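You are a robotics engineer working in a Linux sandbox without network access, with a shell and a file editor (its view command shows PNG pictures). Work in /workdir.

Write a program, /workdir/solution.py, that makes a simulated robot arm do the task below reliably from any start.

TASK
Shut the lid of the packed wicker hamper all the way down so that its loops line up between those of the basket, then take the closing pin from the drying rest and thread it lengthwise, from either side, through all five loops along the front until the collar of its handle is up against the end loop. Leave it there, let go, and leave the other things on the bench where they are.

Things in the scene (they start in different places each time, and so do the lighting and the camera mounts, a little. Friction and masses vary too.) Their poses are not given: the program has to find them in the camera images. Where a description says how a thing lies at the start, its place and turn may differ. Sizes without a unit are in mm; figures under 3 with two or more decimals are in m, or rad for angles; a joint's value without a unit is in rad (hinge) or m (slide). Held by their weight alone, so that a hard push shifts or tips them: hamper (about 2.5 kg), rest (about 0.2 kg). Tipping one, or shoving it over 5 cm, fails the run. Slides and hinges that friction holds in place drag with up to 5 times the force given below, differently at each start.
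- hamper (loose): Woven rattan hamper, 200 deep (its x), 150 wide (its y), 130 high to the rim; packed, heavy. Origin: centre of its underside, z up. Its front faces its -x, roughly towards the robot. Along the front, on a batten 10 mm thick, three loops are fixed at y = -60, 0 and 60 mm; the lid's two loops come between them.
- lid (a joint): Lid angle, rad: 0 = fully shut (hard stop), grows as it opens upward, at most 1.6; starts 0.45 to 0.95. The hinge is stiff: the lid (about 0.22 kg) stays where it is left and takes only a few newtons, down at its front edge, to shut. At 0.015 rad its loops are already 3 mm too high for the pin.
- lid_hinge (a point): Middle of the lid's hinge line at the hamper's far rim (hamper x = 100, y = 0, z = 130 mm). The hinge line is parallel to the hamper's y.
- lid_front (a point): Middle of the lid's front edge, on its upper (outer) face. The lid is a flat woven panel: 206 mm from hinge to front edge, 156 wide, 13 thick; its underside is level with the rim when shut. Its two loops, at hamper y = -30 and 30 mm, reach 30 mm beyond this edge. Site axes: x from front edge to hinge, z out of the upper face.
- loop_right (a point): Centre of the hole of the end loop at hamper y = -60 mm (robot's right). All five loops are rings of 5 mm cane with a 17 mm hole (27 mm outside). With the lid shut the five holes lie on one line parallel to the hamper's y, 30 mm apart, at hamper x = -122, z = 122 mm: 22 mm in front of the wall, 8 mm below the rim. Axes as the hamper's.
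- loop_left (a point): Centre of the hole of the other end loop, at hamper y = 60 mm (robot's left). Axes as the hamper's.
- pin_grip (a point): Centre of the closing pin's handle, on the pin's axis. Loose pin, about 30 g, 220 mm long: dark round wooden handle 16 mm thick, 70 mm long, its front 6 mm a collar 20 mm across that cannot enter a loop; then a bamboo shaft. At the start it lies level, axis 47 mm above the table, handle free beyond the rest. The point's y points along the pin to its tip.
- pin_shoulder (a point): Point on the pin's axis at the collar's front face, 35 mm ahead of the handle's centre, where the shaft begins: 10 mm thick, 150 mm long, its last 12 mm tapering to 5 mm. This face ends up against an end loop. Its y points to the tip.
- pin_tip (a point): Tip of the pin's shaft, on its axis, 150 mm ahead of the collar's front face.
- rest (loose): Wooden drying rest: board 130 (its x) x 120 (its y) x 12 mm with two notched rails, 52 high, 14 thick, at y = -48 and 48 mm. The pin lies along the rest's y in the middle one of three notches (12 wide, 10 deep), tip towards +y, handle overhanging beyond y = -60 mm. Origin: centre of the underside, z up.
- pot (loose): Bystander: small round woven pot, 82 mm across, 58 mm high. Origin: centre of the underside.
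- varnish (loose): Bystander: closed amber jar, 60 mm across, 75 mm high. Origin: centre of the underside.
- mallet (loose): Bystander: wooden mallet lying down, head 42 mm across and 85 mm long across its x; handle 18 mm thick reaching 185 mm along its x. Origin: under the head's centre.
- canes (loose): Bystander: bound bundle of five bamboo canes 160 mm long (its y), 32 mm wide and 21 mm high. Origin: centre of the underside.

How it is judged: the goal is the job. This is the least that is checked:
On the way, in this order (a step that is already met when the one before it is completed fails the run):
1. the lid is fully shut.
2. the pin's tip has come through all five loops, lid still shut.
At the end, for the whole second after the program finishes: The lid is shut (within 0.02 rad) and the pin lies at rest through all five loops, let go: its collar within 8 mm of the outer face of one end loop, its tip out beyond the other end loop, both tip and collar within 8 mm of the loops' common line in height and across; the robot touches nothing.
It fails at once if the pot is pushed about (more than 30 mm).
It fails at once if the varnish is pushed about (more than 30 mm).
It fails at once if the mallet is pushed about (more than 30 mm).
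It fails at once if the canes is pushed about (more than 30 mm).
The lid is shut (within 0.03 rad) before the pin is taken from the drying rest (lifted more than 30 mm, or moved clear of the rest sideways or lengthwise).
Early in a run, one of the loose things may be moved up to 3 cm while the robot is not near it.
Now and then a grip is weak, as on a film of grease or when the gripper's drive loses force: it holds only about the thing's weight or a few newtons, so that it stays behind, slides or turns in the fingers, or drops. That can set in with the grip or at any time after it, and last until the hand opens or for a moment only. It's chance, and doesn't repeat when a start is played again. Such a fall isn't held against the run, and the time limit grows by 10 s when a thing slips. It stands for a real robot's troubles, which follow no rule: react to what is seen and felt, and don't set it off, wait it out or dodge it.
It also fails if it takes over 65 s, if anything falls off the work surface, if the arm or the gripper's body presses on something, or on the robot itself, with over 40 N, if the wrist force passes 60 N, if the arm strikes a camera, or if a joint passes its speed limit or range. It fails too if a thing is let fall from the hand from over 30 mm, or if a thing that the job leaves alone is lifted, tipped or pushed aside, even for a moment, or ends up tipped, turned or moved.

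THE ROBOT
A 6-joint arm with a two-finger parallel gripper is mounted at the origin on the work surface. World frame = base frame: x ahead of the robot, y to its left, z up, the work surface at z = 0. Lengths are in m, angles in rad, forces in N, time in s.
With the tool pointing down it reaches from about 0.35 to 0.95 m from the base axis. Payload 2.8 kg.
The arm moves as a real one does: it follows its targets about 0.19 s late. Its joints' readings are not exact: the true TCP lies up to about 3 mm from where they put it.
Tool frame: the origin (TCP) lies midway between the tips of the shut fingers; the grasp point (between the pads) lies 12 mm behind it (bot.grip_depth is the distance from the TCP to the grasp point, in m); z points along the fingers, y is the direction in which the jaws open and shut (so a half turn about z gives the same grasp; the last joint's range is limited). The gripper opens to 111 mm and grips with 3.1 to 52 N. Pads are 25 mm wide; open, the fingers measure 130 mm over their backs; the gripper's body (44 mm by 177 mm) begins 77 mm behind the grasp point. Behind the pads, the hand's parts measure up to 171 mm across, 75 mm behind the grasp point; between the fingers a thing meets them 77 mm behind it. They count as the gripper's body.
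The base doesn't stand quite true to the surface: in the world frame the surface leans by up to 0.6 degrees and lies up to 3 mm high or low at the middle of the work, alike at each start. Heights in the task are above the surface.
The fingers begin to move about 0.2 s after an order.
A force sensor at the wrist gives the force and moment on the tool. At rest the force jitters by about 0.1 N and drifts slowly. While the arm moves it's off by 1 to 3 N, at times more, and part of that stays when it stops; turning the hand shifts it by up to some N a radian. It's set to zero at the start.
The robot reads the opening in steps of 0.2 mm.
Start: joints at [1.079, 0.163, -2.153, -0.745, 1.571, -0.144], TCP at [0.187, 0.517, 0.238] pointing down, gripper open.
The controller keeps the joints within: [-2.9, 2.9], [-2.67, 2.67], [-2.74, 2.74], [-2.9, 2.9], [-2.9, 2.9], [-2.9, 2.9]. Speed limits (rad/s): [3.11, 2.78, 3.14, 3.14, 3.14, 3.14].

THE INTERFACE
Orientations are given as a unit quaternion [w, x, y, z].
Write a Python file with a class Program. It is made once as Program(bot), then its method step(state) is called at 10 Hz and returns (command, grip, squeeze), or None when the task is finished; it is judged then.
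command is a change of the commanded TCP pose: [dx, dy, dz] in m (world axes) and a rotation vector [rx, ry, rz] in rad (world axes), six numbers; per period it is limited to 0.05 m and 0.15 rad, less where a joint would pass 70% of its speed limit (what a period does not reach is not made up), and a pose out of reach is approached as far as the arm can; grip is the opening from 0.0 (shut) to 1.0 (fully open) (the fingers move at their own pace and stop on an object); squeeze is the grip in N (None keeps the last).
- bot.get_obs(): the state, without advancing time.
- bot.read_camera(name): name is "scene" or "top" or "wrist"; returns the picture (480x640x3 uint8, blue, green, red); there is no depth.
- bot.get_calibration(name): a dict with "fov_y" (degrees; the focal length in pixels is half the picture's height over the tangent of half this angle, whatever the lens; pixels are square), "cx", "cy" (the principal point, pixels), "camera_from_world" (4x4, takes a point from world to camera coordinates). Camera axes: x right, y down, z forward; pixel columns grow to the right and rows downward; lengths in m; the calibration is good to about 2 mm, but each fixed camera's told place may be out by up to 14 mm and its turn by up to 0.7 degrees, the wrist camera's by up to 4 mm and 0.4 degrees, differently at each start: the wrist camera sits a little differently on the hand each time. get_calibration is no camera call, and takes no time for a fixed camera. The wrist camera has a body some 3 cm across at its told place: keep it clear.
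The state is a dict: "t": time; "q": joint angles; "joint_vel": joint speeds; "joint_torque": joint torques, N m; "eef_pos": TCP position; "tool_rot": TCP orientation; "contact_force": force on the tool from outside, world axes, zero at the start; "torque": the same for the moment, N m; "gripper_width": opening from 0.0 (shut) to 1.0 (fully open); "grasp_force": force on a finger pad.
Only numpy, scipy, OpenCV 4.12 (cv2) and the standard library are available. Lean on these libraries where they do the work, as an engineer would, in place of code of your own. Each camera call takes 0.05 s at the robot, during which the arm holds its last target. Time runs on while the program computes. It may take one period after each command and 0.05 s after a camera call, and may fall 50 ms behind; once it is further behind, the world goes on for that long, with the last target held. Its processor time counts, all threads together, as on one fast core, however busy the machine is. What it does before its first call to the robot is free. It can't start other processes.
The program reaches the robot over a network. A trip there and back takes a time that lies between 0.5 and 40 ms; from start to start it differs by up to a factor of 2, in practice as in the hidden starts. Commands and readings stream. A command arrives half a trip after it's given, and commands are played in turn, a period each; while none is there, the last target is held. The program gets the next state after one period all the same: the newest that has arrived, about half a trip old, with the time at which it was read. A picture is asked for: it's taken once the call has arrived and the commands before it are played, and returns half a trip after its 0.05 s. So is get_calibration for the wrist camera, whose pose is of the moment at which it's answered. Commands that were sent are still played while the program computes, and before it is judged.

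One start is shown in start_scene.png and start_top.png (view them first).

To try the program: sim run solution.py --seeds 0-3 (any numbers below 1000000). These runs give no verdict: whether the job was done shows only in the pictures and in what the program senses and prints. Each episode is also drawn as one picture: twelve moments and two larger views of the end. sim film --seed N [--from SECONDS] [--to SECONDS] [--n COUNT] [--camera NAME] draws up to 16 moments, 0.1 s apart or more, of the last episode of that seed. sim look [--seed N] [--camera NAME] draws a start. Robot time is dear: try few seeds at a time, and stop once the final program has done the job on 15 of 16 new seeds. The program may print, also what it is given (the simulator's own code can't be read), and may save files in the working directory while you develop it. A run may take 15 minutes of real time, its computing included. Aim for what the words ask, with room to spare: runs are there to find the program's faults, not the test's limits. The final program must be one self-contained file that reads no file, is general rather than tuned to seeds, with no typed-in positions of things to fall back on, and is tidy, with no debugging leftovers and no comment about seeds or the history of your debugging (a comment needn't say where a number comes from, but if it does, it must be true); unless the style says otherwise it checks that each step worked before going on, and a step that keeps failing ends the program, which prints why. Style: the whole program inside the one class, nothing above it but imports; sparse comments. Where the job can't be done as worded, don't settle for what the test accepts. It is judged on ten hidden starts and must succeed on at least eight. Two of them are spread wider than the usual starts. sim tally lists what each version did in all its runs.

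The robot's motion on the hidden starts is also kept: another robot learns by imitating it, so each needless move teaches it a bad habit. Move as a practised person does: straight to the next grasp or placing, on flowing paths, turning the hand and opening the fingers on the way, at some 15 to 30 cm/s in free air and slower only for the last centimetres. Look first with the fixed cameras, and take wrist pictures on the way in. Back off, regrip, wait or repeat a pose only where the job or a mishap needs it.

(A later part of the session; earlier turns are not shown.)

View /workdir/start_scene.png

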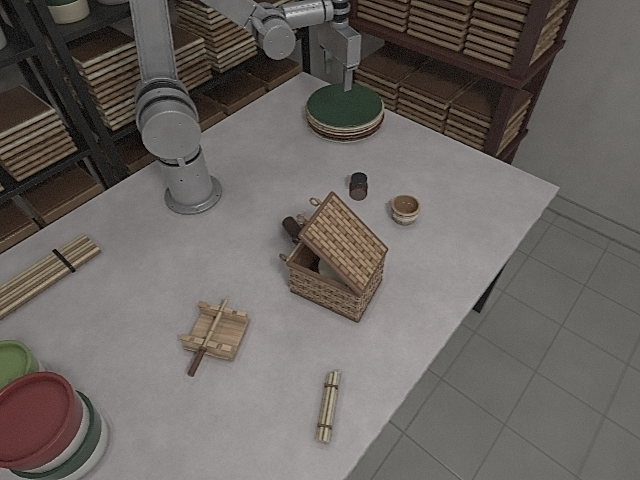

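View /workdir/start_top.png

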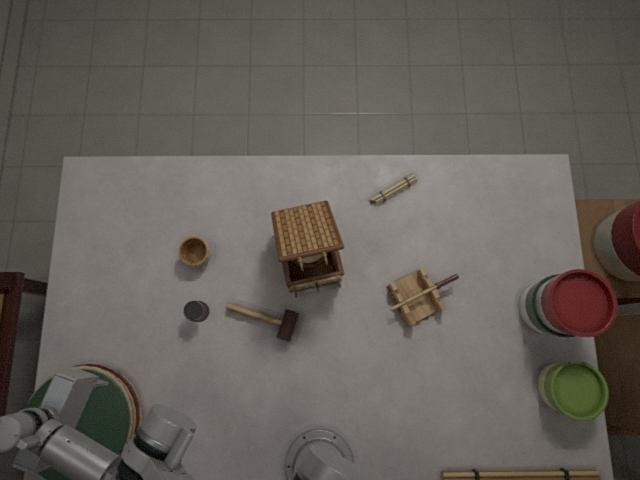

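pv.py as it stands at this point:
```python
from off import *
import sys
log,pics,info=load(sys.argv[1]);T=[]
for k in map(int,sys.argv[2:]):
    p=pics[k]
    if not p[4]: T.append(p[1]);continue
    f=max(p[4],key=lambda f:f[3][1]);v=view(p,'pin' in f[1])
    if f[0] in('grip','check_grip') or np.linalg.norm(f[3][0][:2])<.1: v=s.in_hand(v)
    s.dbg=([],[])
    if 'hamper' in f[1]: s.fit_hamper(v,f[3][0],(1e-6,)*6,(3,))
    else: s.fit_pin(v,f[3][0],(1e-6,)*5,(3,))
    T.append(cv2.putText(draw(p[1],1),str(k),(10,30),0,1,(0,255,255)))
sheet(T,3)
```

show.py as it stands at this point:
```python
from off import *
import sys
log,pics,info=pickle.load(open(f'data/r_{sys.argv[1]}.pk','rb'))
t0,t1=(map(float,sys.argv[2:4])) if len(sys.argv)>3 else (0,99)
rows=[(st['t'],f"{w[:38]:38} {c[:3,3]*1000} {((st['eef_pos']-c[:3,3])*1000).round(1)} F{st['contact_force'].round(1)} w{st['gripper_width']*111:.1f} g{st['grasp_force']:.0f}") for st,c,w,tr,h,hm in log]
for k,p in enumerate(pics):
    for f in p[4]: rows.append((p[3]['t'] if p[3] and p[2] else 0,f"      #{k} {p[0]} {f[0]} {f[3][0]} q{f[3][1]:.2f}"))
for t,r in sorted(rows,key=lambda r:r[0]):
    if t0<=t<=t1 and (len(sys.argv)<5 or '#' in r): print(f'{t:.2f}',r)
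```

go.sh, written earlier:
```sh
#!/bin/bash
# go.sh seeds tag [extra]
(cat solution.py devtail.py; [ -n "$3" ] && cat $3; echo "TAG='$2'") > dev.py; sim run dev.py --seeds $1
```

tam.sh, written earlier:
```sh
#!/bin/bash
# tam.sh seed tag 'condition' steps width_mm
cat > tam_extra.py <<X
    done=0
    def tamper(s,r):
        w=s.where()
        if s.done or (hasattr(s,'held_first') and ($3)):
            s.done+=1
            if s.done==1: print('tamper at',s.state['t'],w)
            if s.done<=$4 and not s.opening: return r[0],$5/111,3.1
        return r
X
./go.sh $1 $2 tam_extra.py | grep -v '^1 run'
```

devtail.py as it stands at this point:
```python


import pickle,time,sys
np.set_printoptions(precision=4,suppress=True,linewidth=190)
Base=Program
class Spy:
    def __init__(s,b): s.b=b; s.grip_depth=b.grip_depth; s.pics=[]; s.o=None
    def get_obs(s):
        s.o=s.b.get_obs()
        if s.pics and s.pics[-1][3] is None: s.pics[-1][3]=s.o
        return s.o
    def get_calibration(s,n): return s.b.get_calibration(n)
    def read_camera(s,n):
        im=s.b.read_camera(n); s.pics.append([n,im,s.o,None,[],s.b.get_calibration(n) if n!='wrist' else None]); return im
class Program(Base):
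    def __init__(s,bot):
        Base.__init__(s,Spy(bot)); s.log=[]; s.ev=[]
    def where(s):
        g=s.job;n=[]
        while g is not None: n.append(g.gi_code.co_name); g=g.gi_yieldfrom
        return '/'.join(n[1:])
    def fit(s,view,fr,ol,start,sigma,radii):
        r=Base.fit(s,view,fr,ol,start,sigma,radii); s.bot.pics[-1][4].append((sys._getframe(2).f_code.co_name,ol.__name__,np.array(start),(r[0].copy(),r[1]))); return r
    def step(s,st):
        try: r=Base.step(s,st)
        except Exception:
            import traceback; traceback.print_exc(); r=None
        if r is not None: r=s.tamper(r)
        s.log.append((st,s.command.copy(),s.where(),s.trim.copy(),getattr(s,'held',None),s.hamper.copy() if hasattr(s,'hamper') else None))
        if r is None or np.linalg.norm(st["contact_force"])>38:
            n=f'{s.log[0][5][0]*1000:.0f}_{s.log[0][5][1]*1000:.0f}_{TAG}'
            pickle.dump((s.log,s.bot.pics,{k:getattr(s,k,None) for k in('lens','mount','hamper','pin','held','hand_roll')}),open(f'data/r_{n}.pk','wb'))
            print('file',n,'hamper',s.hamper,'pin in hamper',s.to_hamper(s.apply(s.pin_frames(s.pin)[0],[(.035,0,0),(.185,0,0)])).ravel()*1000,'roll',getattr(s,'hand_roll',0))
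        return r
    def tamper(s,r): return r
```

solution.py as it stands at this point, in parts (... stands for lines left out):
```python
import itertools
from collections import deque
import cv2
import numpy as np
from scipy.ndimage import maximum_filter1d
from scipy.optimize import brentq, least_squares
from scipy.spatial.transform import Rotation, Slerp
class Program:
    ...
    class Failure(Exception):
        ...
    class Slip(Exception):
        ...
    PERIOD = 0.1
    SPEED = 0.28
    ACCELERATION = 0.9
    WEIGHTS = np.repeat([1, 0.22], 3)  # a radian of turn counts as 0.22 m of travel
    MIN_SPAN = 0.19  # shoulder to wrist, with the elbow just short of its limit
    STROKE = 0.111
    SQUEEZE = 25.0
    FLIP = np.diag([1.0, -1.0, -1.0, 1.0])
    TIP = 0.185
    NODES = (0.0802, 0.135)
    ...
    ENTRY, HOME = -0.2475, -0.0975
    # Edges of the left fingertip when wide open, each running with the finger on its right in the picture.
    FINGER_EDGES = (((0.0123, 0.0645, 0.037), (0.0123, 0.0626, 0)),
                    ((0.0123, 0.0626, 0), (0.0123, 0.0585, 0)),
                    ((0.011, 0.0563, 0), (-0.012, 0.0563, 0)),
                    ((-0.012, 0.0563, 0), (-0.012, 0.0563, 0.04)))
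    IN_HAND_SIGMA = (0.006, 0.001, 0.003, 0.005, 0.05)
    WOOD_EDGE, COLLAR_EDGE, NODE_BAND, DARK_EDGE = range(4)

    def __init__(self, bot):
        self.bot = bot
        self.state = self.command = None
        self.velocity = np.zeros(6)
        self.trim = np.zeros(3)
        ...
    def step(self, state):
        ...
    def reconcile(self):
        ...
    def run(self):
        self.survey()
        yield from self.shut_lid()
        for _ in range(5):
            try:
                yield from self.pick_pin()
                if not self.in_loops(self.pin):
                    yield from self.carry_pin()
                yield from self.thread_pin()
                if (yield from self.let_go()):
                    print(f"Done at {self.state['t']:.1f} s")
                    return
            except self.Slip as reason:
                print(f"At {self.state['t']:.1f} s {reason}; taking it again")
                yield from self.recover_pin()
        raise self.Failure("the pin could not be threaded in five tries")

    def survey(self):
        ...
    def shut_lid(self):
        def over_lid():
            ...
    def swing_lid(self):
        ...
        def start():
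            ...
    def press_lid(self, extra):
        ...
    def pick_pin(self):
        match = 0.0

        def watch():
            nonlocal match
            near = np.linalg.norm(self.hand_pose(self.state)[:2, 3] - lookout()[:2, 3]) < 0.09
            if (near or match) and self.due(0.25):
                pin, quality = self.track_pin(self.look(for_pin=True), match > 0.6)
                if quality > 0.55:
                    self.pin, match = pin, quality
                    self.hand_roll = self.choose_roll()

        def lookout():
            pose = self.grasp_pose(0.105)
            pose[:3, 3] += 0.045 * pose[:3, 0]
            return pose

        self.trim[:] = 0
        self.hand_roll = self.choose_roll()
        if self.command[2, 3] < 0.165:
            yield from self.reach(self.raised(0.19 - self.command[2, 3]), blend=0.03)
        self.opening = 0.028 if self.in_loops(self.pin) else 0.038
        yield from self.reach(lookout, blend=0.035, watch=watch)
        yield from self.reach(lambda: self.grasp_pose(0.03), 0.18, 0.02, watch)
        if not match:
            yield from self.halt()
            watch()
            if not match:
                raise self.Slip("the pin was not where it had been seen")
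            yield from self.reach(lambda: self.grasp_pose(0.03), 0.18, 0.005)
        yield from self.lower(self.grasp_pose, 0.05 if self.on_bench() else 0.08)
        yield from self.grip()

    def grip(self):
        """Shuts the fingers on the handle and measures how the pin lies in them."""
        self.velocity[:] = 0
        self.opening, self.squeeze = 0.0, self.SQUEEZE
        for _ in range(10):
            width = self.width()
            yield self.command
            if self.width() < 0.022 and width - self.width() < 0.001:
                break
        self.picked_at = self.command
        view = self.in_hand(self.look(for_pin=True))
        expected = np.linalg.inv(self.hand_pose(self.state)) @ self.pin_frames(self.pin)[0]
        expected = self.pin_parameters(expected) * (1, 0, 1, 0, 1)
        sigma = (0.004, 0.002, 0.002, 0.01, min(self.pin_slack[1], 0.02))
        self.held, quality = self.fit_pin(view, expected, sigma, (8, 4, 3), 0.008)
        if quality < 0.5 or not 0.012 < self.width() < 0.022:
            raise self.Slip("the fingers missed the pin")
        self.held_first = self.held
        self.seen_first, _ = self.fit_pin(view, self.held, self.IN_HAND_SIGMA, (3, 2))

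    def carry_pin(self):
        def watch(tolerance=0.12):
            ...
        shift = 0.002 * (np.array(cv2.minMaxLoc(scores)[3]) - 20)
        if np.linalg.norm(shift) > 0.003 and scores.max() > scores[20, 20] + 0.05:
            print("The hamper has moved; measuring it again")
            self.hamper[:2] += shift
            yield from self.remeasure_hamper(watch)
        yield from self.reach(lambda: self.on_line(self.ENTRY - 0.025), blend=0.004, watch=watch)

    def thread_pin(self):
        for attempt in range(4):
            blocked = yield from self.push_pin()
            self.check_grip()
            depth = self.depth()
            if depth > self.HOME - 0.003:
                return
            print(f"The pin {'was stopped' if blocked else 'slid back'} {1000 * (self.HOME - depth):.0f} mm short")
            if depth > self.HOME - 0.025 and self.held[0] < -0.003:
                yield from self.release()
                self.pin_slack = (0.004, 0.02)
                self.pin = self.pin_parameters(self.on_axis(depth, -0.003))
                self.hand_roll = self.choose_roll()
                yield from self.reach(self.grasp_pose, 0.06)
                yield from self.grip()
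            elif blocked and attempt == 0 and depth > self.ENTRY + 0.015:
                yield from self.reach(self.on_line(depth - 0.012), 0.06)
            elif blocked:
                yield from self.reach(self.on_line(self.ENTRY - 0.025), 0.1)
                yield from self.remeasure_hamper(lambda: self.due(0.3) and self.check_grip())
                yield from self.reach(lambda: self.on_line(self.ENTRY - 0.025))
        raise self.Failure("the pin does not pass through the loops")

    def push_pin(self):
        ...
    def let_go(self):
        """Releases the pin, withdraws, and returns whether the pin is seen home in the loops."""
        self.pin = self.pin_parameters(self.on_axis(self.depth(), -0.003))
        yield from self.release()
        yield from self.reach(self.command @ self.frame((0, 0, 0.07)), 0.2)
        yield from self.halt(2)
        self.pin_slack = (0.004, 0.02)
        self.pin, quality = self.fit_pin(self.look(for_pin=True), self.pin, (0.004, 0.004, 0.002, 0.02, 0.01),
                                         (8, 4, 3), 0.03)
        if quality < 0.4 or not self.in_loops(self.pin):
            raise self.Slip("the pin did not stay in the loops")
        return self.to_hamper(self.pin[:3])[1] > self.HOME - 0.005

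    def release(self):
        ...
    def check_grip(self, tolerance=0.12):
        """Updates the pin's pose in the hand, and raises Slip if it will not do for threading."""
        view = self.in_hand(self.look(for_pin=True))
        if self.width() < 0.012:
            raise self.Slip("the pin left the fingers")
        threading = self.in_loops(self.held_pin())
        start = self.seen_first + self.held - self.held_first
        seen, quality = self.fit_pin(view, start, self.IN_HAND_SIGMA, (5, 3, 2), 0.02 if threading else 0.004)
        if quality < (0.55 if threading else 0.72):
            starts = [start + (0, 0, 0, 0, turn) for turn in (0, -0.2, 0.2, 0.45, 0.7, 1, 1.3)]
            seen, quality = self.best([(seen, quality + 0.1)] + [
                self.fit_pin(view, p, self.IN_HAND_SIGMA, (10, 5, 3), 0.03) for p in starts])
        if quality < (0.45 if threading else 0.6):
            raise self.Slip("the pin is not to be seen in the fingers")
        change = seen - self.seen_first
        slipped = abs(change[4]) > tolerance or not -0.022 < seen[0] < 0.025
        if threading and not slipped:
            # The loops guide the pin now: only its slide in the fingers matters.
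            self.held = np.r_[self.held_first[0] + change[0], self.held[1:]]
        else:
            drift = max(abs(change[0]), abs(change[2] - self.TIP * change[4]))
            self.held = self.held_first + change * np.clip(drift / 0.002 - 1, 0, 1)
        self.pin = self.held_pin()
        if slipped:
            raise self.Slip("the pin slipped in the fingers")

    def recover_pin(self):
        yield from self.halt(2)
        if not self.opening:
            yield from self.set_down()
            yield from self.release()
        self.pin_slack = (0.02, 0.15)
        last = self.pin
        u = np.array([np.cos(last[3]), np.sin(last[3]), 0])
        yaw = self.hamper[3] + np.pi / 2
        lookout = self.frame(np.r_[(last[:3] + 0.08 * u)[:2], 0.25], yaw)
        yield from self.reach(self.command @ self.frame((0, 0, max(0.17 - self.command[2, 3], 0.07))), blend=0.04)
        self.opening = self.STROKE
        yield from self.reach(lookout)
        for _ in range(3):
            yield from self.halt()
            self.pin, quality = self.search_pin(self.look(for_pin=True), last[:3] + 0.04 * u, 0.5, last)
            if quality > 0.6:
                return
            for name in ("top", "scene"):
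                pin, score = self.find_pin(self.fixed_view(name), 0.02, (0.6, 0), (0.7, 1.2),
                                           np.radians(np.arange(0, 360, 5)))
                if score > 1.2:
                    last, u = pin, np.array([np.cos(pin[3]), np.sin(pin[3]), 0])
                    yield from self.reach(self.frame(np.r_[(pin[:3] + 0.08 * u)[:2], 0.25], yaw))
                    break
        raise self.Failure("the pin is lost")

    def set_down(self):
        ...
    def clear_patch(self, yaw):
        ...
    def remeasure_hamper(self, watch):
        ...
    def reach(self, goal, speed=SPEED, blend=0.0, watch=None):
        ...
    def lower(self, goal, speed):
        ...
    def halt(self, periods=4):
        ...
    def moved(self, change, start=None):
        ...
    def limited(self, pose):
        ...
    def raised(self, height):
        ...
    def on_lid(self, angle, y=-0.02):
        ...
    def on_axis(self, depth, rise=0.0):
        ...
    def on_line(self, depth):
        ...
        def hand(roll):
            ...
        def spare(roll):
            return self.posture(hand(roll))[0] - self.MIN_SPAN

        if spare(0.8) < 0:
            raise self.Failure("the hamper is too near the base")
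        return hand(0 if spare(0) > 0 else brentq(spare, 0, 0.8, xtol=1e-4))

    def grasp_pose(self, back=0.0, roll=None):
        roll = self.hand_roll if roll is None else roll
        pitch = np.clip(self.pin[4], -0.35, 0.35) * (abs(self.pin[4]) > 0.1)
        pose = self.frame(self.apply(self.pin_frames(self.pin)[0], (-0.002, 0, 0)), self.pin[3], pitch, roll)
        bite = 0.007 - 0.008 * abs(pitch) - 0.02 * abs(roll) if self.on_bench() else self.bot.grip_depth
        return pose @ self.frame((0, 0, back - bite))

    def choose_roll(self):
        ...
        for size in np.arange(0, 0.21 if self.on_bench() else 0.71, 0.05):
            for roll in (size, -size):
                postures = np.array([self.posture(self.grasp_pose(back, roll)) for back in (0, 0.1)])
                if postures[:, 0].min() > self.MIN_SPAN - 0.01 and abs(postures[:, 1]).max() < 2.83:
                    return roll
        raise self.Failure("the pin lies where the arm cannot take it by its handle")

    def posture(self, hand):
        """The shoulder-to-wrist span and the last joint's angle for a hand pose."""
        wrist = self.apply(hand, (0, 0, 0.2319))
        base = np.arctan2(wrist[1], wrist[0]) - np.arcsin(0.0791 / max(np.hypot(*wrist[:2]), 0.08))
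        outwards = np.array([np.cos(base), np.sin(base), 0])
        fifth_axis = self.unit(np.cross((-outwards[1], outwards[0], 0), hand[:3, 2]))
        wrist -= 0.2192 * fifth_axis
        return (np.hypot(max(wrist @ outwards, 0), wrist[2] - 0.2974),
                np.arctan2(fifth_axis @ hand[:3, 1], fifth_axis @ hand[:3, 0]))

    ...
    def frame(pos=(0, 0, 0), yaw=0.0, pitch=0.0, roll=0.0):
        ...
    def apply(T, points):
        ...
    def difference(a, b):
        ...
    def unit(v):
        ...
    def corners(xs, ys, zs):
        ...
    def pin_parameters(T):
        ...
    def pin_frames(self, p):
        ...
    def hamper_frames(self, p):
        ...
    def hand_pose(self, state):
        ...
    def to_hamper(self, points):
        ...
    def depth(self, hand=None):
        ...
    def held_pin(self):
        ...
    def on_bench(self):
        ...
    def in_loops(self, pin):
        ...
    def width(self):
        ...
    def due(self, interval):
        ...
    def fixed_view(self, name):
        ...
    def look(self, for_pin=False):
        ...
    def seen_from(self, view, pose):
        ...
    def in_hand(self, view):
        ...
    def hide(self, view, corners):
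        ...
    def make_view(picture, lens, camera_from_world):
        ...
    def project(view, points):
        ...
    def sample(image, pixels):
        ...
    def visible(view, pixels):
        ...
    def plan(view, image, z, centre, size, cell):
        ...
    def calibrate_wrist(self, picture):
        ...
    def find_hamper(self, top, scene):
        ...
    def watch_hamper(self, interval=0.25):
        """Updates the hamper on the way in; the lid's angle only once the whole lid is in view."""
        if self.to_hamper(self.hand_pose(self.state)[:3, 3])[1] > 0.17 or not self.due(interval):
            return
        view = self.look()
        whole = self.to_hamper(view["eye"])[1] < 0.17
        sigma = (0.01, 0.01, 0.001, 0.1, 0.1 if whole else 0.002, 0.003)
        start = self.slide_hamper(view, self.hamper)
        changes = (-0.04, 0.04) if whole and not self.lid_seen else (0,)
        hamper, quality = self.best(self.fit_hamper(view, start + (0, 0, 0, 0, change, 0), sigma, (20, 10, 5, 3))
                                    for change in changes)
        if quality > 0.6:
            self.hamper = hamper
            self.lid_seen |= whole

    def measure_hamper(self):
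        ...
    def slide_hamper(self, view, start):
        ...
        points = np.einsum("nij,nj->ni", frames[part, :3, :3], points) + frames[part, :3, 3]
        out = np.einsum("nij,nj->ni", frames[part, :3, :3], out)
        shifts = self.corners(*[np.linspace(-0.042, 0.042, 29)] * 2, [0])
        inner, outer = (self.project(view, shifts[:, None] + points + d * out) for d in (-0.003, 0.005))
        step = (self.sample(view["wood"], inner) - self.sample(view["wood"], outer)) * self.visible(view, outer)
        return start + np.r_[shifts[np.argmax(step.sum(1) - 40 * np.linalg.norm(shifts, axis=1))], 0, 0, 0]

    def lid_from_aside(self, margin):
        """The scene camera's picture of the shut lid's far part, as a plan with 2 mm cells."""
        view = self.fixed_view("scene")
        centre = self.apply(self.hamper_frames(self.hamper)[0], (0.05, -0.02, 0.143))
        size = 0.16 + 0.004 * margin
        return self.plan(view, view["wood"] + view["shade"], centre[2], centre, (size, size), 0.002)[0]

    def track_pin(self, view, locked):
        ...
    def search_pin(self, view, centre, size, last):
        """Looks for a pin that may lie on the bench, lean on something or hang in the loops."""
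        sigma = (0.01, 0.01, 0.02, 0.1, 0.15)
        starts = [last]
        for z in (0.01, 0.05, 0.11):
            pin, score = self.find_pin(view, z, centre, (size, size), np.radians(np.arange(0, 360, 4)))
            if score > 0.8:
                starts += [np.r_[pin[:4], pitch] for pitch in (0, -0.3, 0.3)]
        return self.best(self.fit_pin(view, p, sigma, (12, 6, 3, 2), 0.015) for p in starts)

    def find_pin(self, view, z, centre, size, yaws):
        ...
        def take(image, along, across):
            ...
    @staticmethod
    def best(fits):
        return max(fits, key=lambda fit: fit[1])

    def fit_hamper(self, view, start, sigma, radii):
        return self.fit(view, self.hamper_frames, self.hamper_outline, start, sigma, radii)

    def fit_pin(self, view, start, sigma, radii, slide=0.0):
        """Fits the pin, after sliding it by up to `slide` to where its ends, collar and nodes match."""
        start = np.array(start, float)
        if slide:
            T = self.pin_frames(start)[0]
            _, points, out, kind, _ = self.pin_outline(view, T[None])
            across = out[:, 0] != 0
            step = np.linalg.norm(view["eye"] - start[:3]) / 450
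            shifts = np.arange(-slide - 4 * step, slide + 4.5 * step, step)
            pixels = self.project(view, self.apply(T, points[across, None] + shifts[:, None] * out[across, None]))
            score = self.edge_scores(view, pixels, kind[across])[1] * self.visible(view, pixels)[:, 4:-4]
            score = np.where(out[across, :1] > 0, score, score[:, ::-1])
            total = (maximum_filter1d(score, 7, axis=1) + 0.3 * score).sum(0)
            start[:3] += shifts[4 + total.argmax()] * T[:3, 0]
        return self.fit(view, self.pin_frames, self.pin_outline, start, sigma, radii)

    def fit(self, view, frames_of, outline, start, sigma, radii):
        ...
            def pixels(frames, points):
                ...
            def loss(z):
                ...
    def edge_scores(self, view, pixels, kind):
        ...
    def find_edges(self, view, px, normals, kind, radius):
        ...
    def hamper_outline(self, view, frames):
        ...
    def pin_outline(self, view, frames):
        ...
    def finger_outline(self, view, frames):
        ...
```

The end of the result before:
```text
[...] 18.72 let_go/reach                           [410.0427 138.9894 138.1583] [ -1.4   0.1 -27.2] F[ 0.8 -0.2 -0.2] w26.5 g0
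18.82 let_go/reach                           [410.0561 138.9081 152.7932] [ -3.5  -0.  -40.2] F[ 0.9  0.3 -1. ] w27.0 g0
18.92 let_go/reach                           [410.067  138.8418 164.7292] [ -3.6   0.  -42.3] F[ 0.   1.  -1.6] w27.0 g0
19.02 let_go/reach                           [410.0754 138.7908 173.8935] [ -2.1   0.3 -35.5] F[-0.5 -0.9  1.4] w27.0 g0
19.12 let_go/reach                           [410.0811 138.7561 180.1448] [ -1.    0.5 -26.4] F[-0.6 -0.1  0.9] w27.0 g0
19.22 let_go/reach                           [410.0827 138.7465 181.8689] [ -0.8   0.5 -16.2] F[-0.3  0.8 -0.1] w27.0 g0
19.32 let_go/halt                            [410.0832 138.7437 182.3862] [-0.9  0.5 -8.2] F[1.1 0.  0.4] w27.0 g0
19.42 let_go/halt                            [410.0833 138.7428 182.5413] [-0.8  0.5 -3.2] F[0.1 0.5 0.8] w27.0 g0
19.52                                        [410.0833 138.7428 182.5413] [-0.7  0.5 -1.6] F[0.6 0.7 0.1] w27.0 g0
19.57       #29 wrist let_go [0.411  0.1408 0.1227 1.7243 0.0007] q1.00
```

```bash
cd /workdir && python3 pv.py 515_246_g3 23 24 25 26 27 29
```

View /workdir/a.png

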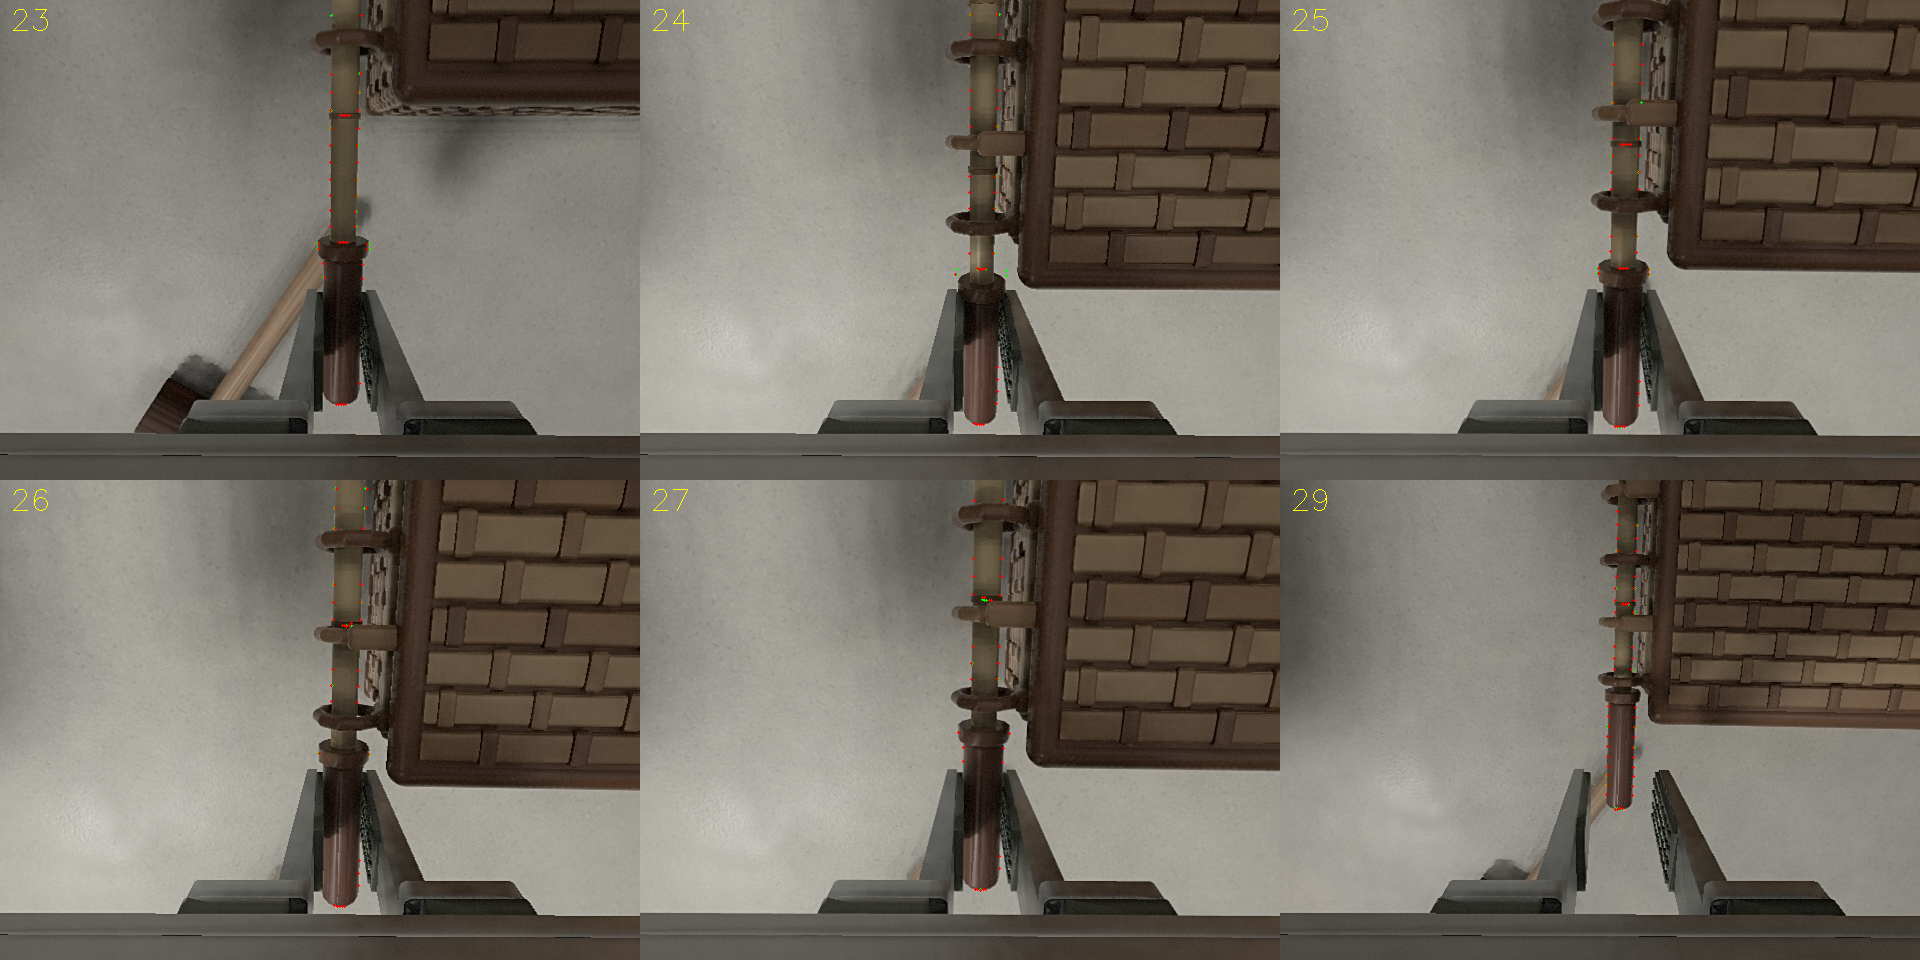

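```bash
cd /workdir && cp solution.py old/v15.py && python3 - <<'E'
exec(open('ed.py').read())
rep('''                if (yield from self.let_go()):
                    print(f"Done at {self.state['t']:.1f} s")
                    return
            except self.Slip as reason:
                print(f"At {self.state['t']:.1f} s {reason}; taking it again")
                yield from self.recover_pin()
''','''                yield from self.let_go()
            except self.Slip as reason:
                print(f"At {self.state['t']:.1f} s {reason}; looking for it")
                yield from self.recover_pin()
            if self.in_loops(self.pin) and self.to_hamper(self.pin[:3])[1] > self.HOME - 0.005:
                print(f"Done at {self.state['t']:.1f} s")
                return
''')
rep("self.hand_roll = self.choose_roll()","self.choose_grasp()")
rep('''        view = self.in_hand(self.look(for_pin=True))
        expected = np.linalg.inv(self.hand_pose(self.state)) @ self.pin_frames(self.pin)[0]
        expected = self.pin_parameters(expected) * (1, 0, 1, 0, 1)
        sigma = (0.004, 0.002, 0.002, 0.01, min(self.pin_slack[1], 0.02))
        self.held, quality = self.fit_pin(view, expected, sigma, (8, 4, 3), 0.008)
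        if quality < 0.5''','''        view = self.in_hand(self.look(for_pin=True))
        expected = np.linalg.inv(self.hand_pose(self.state)) @ self.pin_frames(self.pin)[0]
        expected = self.pin_parameters(expected) * (1, 0, 1, 0, 1)
        sigma = (0.004, 0.002, 0.002, 0.01, min(self.pin_slack[1], 0.02))
        self.held, quality = self.refit_pin(view, expected, sigma, (0.008, 0, 0.02))
        if quality < 0.5''')
rep('''    def thread_pin(self):
        for attempt in range(4):
''','''    def thread_pin(self):
        # What has slipped so far is made up for; only further turning counts.
        self.seen_first, self.held_first = self.seen_first + self.held - self.held_first, self.held
        for attempt in range(4):
''')
rep('''                yield from self.reach(self.grasp_pose, 0.06)
''','''                yield from self.reach(self.grasp_pose, 0.06)
                yield from self.halt(1)
''')
rep('''"""Releases the pin, withdraws, and returns whether the pin is seen home in the loops."""''','''"""Releases the pin, withdraws, and measures where it lies in the loops."""''')
rep('''        self.pin, quality = self.fit_pin(self.look(for_pin=True), self.pin, (0.004, 0.004, 0.002, 0.02, 0.01),
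                                         (8, 4, 3), 0.03)
        if quality < 0.4 or not self.in_loops(self.pin):
            raise self.Slip("the pin did not stay in the loops")
        return self.to_hamper(self.pin[:3])[1] > self.HOME - 0.005
''','''        pin, quality = self.refit_pin(self.look(for_pin=True), self.pin, self.IN_LOOPS_SIGMA, (0.006, 0, 0.03))
        if quality < 0.6 or not self.in_loops(pin):
            raise self.Slip("the pin is not to be seen in the loops")
        self.pin = pin
''')
rep('''    WOOD_EDGE, COLLAR''','''    IN_LOOPS_SIGMA = (0.004, 0.004, 0.002, 0.02, 0.01)
    WOOD_EDGE, COLLAR''')
rep('''        self.pin_slack = (0.02, 0.15)
        last = self.pin
''','''        last = self.pin
''')
rep('''            if quality > 0.6:
                return
            for name''','''            if quality > 0.6:
                self.pin_slack = (0.004, 0.02) if self.in_loops(self.pin) else (0.02, 0.15)
                return
            for name''')
rep('''        sigma = (0.01, 0.01, 0.02, 0.1, 0.15)
        starts = [last]
''','''        if self.in_loops(last):
            pin, quality = self.refit_pin(view, last, self.IN_LOOPS_SIGMA, (0.006, 0, 0.03))
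            if quality > 0.7 and self.in_loops(pin):
                return pin, quality
        sigma = (0.01, 0.01, 0.02, 0.1, 0.15)
        starts = [last]
''')
rep('''    def fit_pin(self, view''','''    def refit_pin(self, view, start, sigma, slides):
        """The best fit over several lengthwise searches, stopping at the first convincing one."""
        fits = []
        for slide in slides:
            fits.append(self.fit_pin(view, start, sigma, (8, 4, 3), slide))
            if fits[-1][1] > 0.85:
                break
        return self.best(fits)

    def fit_pin(self, view''')
between('    def grasp_pose','    def posture','''    def grasp_pose(self, back=0.0):
        roll, setback = self.grasp
        pitch = np.clip(self.pin[4], -0.35, 0.35) * (abs(self.pin[4]) > 0.1)
        pose = self.frame(self.apply(self.pin_frames(self.pin)[0], (-setback, 0, 0)), self.pin[3], pitch, roll)
        bite = 0.007 - 0.008 * abs(pitch) - 0.02 * abs(roll) if self.on_bench() else self.bot.grip_depth
        return pose @ self.frame((0, 0, back - bite))

    def choose_grasp(self):
        """The least roll about the pin and setback along it that suit the joints' ranges and clear the hamper."""
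        hand = np.r_[self.corners((-0.013, 0.013), (-0.028, 0, 0.028), (0, 0.03, 0.06)),
                     self.corners((-0.022, 0.022), np.linspace(-0.089, 0.089, 5), (0.089,))]
        rolls = sorted(0.05 * (np.arange(-4, 5) if self.on_bench() else np.arange(-14, 15)), key=abs)
        for self.grasp in itertools.product(rolls, (0.004, 0.01, 0.018)):
            x, y, z = self.to_hamper(self.apply(self.grasp_pose(), hand)).T
            if ((abs(x) < 0.115) & (abs(y) < 0.088) & (z < 0.15)).any():
                continue
            postures = np.array([self.posture(self.grasp_pose(back)) for back in (0, 0.1)])
            if postures[:, 0].min() > self.MIN_SPAN - 0.01 and abs(postures[:, 1]).max() < 2.83:
                return
        raise self.Failure("the pin lies where the arm cannot take it by its handle")

''')
rep('''    def lid_from_aside(self, margin):
        """The scene camera's picture of the shut lid's far part, as a plan with 2 mm cells."""''','''    def lid_from_aside(self, margin):
        """The scene camera's picture of the shut lid's far part, as a plan with 2 mm cells."""''')
save()
E
sed -i "s/'hand_roll')})/'grasp')})/; s/getattr(s,'hand_roll',0)/getattr(s,'grasp',0)/" devtail.py; grep -n hand_roll solution.py devtail.py
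./tam.sh 14 h1 "'push' in w and s.depth()>-.248" 3 17.5; ./tam.sh 8 h3 "'push' in w and s.depth()>-.14" 4 17
```

```text
seed 14: ran (24.74 s, 0.27 s of it while the program computed)
  peaks (forces smoothed over 0.04 s; joint_speed as a share of its limit): {'wrist_N': 26.98, 'joint_speed': 0.26}
  printed:
    tamper at 11.55 thread_pin/push_pin
    At 11.9 s the pin is not to be seen in the fingers; looking for it
    Done at 23.4 s
    file 586_91_h1 hamper [ 0.609   0.0703  0.0034  0.2122  0.     -0.    ] pin in hamper [-121.9087  -62.9537  118.5271 -121.7702   87.046   118.2527] roll (np.float64(0.0), 0.004)
seed 14 drawn, picture: /workdir/pics/film_40_14.png
seed 8: ran (19.59 s, 0.11 s of it while the program computed)
  peaks (forces smoothed over 0.04 s; joint_speed as a share of its limit): {'wrist_N': 20.88, 'joint_speed': 0.25}
  printed:
    tamper at 14.4833 thread_pin/push_pin
    The pin slid back 11 mm short
    Done at 18.3 s
    file 515_246_h3 hamper [ 0.5133  0.2576  0.0031  0.1567  0.     -0.0001] pin in hamper [-121.2717  -65.2689  119.8137 -121.3008   84.7309  119.5582] roll (np.float64(0.0), 0.004)
seed 8 drawn, picture: /workdir/pics/film_41_8.png
```

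```bash
cd /workdir && python3 show.py 515_246_h3 14.4 25 | cut -c1-170
```

```text
14.48 thread_pin/push_pin                    [412.6003 116.5969 114.1857] [  2.8 -21.2  -0.7] F[ 0.4  0.3 -0.9] w15.5 g25
14.58 thread_pin/push_pin                    [411.3824 124.3059 114.1848] [  2.1 -21.2  -1.2] F[0.5 1.  0.1] w15.9 g3
14.68 thread_pin/push_pin                    [410.5299 129.7021 114.1842] [  0.7 -18.8  -1.6] F[ 0.5 -0.6 -0.2] w15.9 g3
14.78 thread_pin/push_pin                    [409.9332 133.4795 114.1838] [ -0.6 -14.9  -1.8] F[ 0.7  1.2 -1.6] w16.8 g0
14.88 thread_pin/push_pin                    [409.5154 136.1237 114.1835] [  0.6 -10.7  -0.7] F[-0.3 -0.4 -2. ] w17.0 g0
14.98 thread_pin/push_pin                    [409.321  137.3547 114.1833] [ 1.7 -6.7  0.5] F[0.1 0.3 0.2] w17.0 g0
15.08 thread_pin/push_pin                    [409.321  137.3547 114.1833] [ 1.8 -3.   0.8] F[ 0.6 -0.2 -0. ] w17.0 g0
15.18 thread_pin/release                     [409.321  137.3547 114.1833] [ 1.3 -0.9  0.5] F[ 0.4 -0.1  0.2] w15.5 g25
15.23       #24 wrist check_grip [-0.0053  0.0005  0.0079  0.0001  0.0248] q0.96
15.33 thread_pin/release                     [409.321  137.3547 114.1833] [0.9 0.3 0.2] F[0.1 0.3 0.2] w15.7 g11
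15.43 thread_pin/release                     [409.321  137.3547 114.1833] [ 0.7  0.4 -0.1] F[0.2 0.3 0.1] w15.9 g2
15.53 thread_pin/reach                       [409.8704 132.2317 112.3355] [-0.   5.5  1.6] F[ 0.4  0.4 -0.1] w23.2 g0
15.63 thread_pin/reach                       [410.3522 127.7385 110.7149] [-0.5 10.   3.2] F[0.5 0.2 0.4] w26.5 g0
15.73 thread_pin/reach                       [410.3878 127.4062 110.595 ] [-1.   9.5  2.1] F[ 0.5 -0.4 -0. ] w27.0 g0
15.83 thread_pin/halt                        [410.3985 127.3065 110.5591] [-0.4  7.5  0.7] F[ 0.2 -0.3  0.1] w27.0 g0
15.93 thread_pin/grip                        [410.3985 127.3065 110.5591] [1.  4.9 0.1] F[ 0.6  0.1 -0.4] w27.0 g0
16.03 thread_pin/grip                        [410.3985 127.3065 110.5591] [2.2 3.  0.3] F[ 0.5 -0.2 -0.1] w27.0 g0
16.13 thread_pin/grip                        [410.3985 127.3065 110.5591] [1.7 1.8 0.1] F[ 0.2 -0.  -0.3] w27.0 g0
16.23 thread_pin/grip                        [410.3985 127.3065 110.5591] [ 1.1  1.1 -0.2] F[ 0.2 -0.2 -0.1] w19.5 g0
16.33 thread_pin/grip                        [410.3985 127.3065 110.5591] [ 0.9  0.8 -0.2] F[0.4 0.2 0.2] w15.5 g25
16.43 thread_pin/push_pin                    [410.3799 129.9751 112.9352] [ 0.8 -2.  -2.7] F[ 0.1  0.2 -0.1] w15.5 g25
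16.48       #25 wrist refit_pin [ 0.0042  0.0004  0.0121 -0.0027  0.0114] q0.98
16.48       #25 wrist grip [ 0.004   0.0004  0.0117 -0.0032  0.0176] q0.98
16.58 thread_pin/push_pin                    [409.7511 133.955  112.9347] [ 1.3 -6.1 -2.7] F[ 0.1 -0.   0.1] w15.9 g1
16.68 thread_pin/push_pin                    [409.311  136.741  112.9344] [ 1.7 -8.6 -2.7] F[ 0.1 -0.2 -0.1] w15.9 g1
16.78 thread_pin/push_pin                    [409.0643 138.3028 112.9342] [ 1.2 -9.  -2.5] F[0.4 0.7 0.5] w15.9 g1
16.88 thread_pin/push_pin                    [409.0643 138.3028 112.9342] [ 0.1 -7.1 -1.9] F[ 1.1  0.5 -0.3] w15.9 g1
16.98 let_go/release                         [409.0643 138.3028 112.9342] [-1.1 -3.9 -1.4] F[0.6 0.1 0.3] w15.9 g1
17.04       #26 wrist check_grip [ 0.0035  0.0003  0.0126 -0.0069  0.0311] q0.98
17.14 let_go/release                         [409.0643 138.3028 112.9342] [-0.6 -0.9 -0.2] F[0.7 0.7 0.1] w15.9 g1
17.24 let_go/release                         [409.0643 138.3028 112.9342] [-0.1 -0.2  0.2] F[0.2 0.1 0.3] w15.9 g1
17.34 let_go/reach                           [409.0801 138.2025 121.9337] [ 0.1  0.2 -8.6] F[0.3 0.3 0. ] w23.2 g0
17.44 let_go/reach                           [409.1105 138.0098 139.2213] [ -0.1   0.5 -25.9] F[ 0.4  0.1 -0.2] w26.5 g0
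17.54 let_go/reach                           [409.1363 137.8468 153.8554] [ -1.2   0.6 -38.3] F[-0.3 -0.4 -0.8] w27.0 g0
17.64 let_go/reach                           [409.1573 137.7138 165.7909] [ -1.5   0.7 -40.5] F[-0.7 -0.4  0. ] w27.0 g0
17.74 let_go/reach                           [409.1735 137.6116 174.9547] [  0.    1.  -33.6] F[ 0.3  2.2 -0.2] w27.0 g0
17.84 let_go/reach                           [409.1845 137.542  181.2057] [  1.    1.2 -24.4] F[ 0.9  1.4 -0.7] w27.0 g0
17.94 let_go/reach                           [409.1875 137.5228 182.9298] [  1.2   1.2 -14.2] F[ 0.3 -0.6  0.6] w27.0 g0
18.04 let_go/halt                            [409.1884 137.517  183.447 ] [ 1.   1.2 -6.2] F[0.6 0.7 0.2] w27.0 g0
18.14 let_go/halt                            [409.1887 137.5153 183.6022] [ 1.   1.2 -1.3] F[-0.  0.  0.] w27.0 g0
18.24                                        [409.1887 137.5153 183.6022] [ 0.5  1.1 -0.1] F[ 0.7  0.  -0. ] w27.0 g0
18.29       #27 wrist refit_pin [0.4092 0.1397 0.123  1.7277 0.0018] q1.00
```

```bash
cd /workdir && cat > x_block.py <<'X'
    done=0
    def tamper(s,r):
        if not s.done and 'carry' in s.where() and len([p for p in s.bot.pics if p[0]=='scene'])>=3:
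            s.done=1; s.hamper=s.hamper+(-0.002,0,0.009,0,0,0); print('spoil',s.state['t'])
        return r
X
./go.sh 4 h4 x_block.py
```

```text
seed 4: ran (42.95 s, 0.53 s of it while the program computed)
  peaks (forces smoothed over 0.04 s; joint_speed as a share of its limit): {'wrist_N': 22.48, 'joint_speed': 0.48}
  printed:
    spoil 10.8167
    At 15.8 s the pin slipped in the fingers; looking for it
    At 25.2 s the pin slipped in the fingers; looking for it
    The hamper has moved; measuring it again
    Done at 41.5 s
    file 593_24_h4 hamper [ 0.6327  0.0397  0.0027 -0.3219  0.     -0.0007] pin in hamper [-122.2006  -62.6634  120.1607 -122.4706   87.3361  119.9262] roll (np.float64(0.0), 0.004)
seed 4 drawn, picture: /workdir/pics/film_42_4.png
1 run
```

```bash
cd /workdir && python3 show.py 593_24_h4 11.5 16.5 | cut -c1-170;  python3 show.py 593_24_h4 22 26 f| cut -c1-170
```

```text
11.57 carry_pin/reach                        [ 464.8446 -282.588   118.9626] [ 21.9 -46.7  -3.1] F[ 0.3 -0.1 -1.9] w15.5 g25
11.68 carry_pin/reach                        [ 456.6058 -268.1396  120.2371] [ 22.1 -46.9  -3. ] F[ 2.1 -0.4 -1. ] w15.5 g25
11.78 carry_pin/reach                        [ 449.4117 -255.5232  121.3501] [ 20.  -43.5  -3.5] F[ 1.   0.  -1.4] w15.5 g25
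11.83       #19 wrist check_grip [ 0.0043  0.0009  0.0104 -0.0023 -0.0035] q0.90
11.93 carry_pin/reach                        [ 443.2735 -244.7586  122.2997] [ 14.6 -33.3  -1.7] F[-0.2 -0.4  1.5] w15.5 g25
12.03 carry_pin/reach                        [ 438.2074 -235.874   123.0834] [ 13.8 -32.1  -1.8] F[ 0.7 -1.7 -0.5] w15.5 g25
12.13 carry_pin/reach                        [ 434.2385 -228.9137  123.6974] [ 11.4 -28.2  -2. ] F[ 0.5  0.2 -0.8] w15.5 g25
12.18       #20 wrist check_grip [ 0.0043  0.0009  0.0104 -0.003  -0.001 ] q0.96
12.28 carry_pin/reach                        [ 432.5538 -225.9592  123.9581] [  5.9 -18.   -0.6] F[-0.1  0.5 -0.4] w15.5 g25
12.38 thread_pin/push_pin                    [ 433.1779 -223.5384  123.9569] [  1.9 -14.3  -0. ] F[ 0.4 -1.3  1.1] w15.5 g25
12.48 thread_pin/push_pin                    [ 434.3013 -219.1809  123.9548] [ -1.2 -12.9   0.5] F[-0.3  0.1 -0.7] w15.5 g25
12.53       #21 wrist check_grip [ 0.0043  0.0007  0.0104 -0.001  -0.001 ] q0.94
12.63 thread_pin/push_pin                    [ 435.4246 -214.8234  123.9528] [ -2.5 -11.    0.6] F[0.4 0.2 0. ] w15.5 g25
12.73 thread_pin/push_pin                    [ 436.548  -210.4658  123.9507] [ -3.  -11.8   0.3] F[ 0.1  0.3 -0.6] w15.5 g25
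12.83 thread_pin/push_pin                    [ 437.6714 -206.1083  123.9486] [ -3.1 -11.8   0.2] F[ 0.8 -0.  -0.8] w15.5 g25
12.89       #22 wrist check_grip [ 0.0043  0.0007  0.0104 -0.0012 -0.0012] q0.95
12.99 thread_pin/push_pin                    [ 438.7948 -201.7508  123.9465] [-2.5 -9.9  0.4] F[ 0.7 -0.1 -0.1] w15.5 g25
13.09 thread_pin/push_pin                    [ 439.9182 -197.3933  123.9444] [ -2.8 -11.1   0.4] F[ 0.2  0.3 -0.2] w15.5 g25
13.19 thread_pin/push_pin                    [ 441.0416 -193.0357  123.9424] [ -2.9 -11.5   0.3] F[-0.1  0.3 -0.6] w15.5 g25
13.29 thread_pin/push_pin                    [ 442.1649 -188.6782  123.9403] [ -2.9 -11.6   0.3] F[ 0.4  1.2 -0.6] w15.5 g25
13.39 thread_pin/push_pin                    [ 443.2883 -184.3207  123.9382] [ -2.9 -11.9   0.3] F[-1.7 -1.8 -0.4] w15.5 g25
13.44       #23 wrist check_grip [0.0043 0.0009 0.0104 0.0012 0.0008] q0.95
13.54 thread_pin/push_pin                    [ 445.0358 -177.5423  123.935 ] [ -3.3 -12.7   0.1] F[-1.2 -2.7 -0.9] w15.5 g25
13.64 thread_pin/push_pin                    [ 447.0329 -169.7956  123.9313] [ -4.4 -17.    0.1] F[-2.  -2.2 -0.7] w15.5 g25
13.74 thread_pin/push_pin                    [ 449.0301 -162.0489  123.9276] [ -5.1 -19.5  -0. ] F[-0.8 -2.3 -1.5] w15.5 g25
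13.84 thread_pin/push_pin                    [ 451.0272 -154.3022  123.9239] [ -5.4 -20.5  -0.2] F[ 0.3 -1.  -1.4] w15.5 g25
13.94 thread_pin/push_pin                    [ 453.0243 -146.5555  123.9201] [ -5.5 -20.7  -0.2] F[-0.3 -1.  -2.8] w15.5 g25
13.99       #24 wrist check_grip [ 0.0043  0.0008  0.0104 -0.      0.0261] q0.95
14.09 thread_pin/push_pin                    [ 455.0215 -138.8088  123.9164] [ -4.6 -18.1  -0. ] F[ 1.3  0.6 -2.6] w15.5 g25
14.19 thread_pin/push_pin                    [ 457.0186 -131.0621  123.9127] [ -5.1 -20.   -0. ] F[ 0.3 -0.6 -2.1] w15.5 g25
14.29 thread_pin/push_pin                    [ 459.0157 -123.3154  123.909 ] [ -5.3 -20.8  -0.1] F[-0.8 -1.1 -3.8] w15.5 g25
14.39 thread_pin/push_pin                    [ 461.0128 -115.5687  123.9053] [ -5.4 -20.9  -0.1] F[ 0.2 -1.  -2.5] w15.5 g25
14.49 thread_pin/push_pin                    [ 463.0099 -107.8219  123.902 ] [ -5.3 -20.9  -0.1] F[-0.6 -2.1 -1.3] w15.5 g25
14.55       #25 wrist check_grip [ 0.0042  0.001   0.0103 -0.0003  0.03  ] q0.90
14.65 thread_pin/push_pin                    [ 465.007  -100.0752  123.8983] [ -4.6 -17.8  -0.1] F[-0.1 -0.8 -2.7] w15.5 g25
14.75 thread_pin/push_pin                    [467.0041 -92.3285 123.8947] [ -5.2 -19.9  -0.1] F[-0.2 -1.7 -3.2] w15.5 g25
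14.85 thread_pin/push_pin                    [469.0013 -84.5818 123.891 ] [ -5.5 -20.7  -0. ] F[ 0.5 -2.4 -2.8] w15.5 g25
14.95 thread_pin/push_pin                    [470.9984 -76.8351 123.8873] [ -5.8 -20.8  -0.1] F[ 0.2 -1.6 -3.2] w15.5 g25
15.05 thread_pin/push_pin                    [472.9701 -69.1865 123.8845] [ -6.2 -20.5  -0.1] F[-0.1 -3.7 -3.6] w15.5 g25
15.10       #26 wrist check_grip [ 0.004   0.0003  0.0102 -0.0045  0.0428] q0.83
15.20 thread_pin/push_pin                    [474.3503 -63.8325 123.8819] [ -5.8 -15.3  -0.1] F[-1.  -3.9 -7.2] w15.5 g25
15.30 thread_pin/push_pin                    [475.3165 -60.0847 123.8802] [ -5.5 -13.2   0. ] F[-1.6 -3.4 -7. ] w15.5 g25
15.40 thread_pin/push_pin                    [475.9929 -57.4612 123.8789] [ -2.9 -10.4   1.5] F[-2.1 -3.7 -5.9] w15.5 g25
15.50 thread_pin/push_pin                    [476.3228 -56.1815 123.8783] [-0.7 -7.1  2. ] F[-1.6 -2.7 -7. ] w15.5 g25
15.60 thread_pin/push_pin                    [476.3228 -56.1815 123.8783] [ 0.6 -3.6  1.3] F[-1.2 -2.7 -6.4] w15.5 g25
15.70 recover_pin/halt                       [476.3228 -56.1815 123.8783] [ 0.9 -1.4  0.3] F[-1.4 -3.6 -6.3] w15.7 g25
15.75       #27 wrist check_grip [ 0.0032  0.0005  0.0106 -0.0015 -0.0031] q0.38
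15.75       #27 wrist check_grip [ 0.0051 -0.0005  0.0132 -0.0057 -0.0138] q0.67
15.75       #27 wrist check_grip [ 0.0001 -0.0004  0.0104 -0.0045 -0.1401] q0.52
15.75       #27 wrist check_grip [ 0.0058 -0.0009  0.0107 -0.0071  0.1535] q0.70
15.75       #27 wrist check_grip [ 0.0073 -0.0015  0.01   -0.0067  0.4114] q0.34
15.75       #27 wrist check_grip [ 0.0068 -0.0005  0.01   -0.0037  0.6734] q0.36
15.75       #27 wrist check_grip [ 0.0055 -0.0016  0.0083 -0.0033  1.0335] q0.23
15.75       #27 wrist check_grip [ 0.0033  0.0014  0.0111 -0.0012  1.3042] q0.34
15.92 recover_pin/halt                       [476.3228 -56.1815 123.8783] [ 1.  -0.1 -0.4] F[-1.5 -4.4 -3.3] w15.7 g25
16.02 recover_pin/set_down                   [474.076  -64.8965 123.8824] [ 3.2  8.7 -0.4] F[-1.1 -4.5 -3.3] w15.7 g25
16.12 recover_pin/set_down                   [471.5796 -74.5799 123.8871] [ 5.7 18.4 -0.5] F[-0.7 -4.2 -3.1] w15.7 g25
16.22 recover_pin/set_down                   [469.0832 -84.2633 123.8917] [ 8.2 27.4 -0.5] F[ 1.9  1.7 -3.4] w15.7 g25
16.32 recover_pin/set_down                   [466.5868 -93.9467 123.8963] [ 9.8 30.  -0.5] F[ 1.9  1.1 -2.1] w15.5 g25
16.42 recover_pin/set_down                   [ 464.0904 -103.63    123.9009] [10.6 28.9 -0.6] F[ 0.3  1.2 -1.2] w15.5 g25
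22.35       #29 wrist track_pin [ 0.3415 -0.2583  0.0168  1.3347  0.058 ] q0.84
22.35       #29 wrist track_pin [ 0.3415 -0.2582  0.0168  1.3345  0.057 ] q0.83
22.70       #30 wrist track_pin [ 0.341  -0.2578  0.0169  1.3319  0.0531] q0.84
23.06       #31 wrist track_pin [ 0.3411 -0.2578  0.0156  1.3303  0.0526] q0.83
23.41       #32 wrist track_pin [ 0.3418 -0.2571  0.017   1.3244  0.0458] q0.77
24.86       #33 wrist refit_pin [ 0.004   0.0008  0.0062 -0.0013  0.0367] q0.81
24.86       #33 wrist refit_pin [ 0.004   0.0008  0.0062 -0.0012  0.0367] q0.81
24.86       #33 wrist refit_pin [ 0.004   0.0008  0.0062 -0.0013  0.0365] q0.81
24.86       #33 wrist grip [ 0.0041  0.001   0.0063 -0.0031  0.0338] q0.85
25.22       #34 wrist check_grip [ 0.0038  0.0011  0.005  -0.0003  0.085 ] q0.96
```

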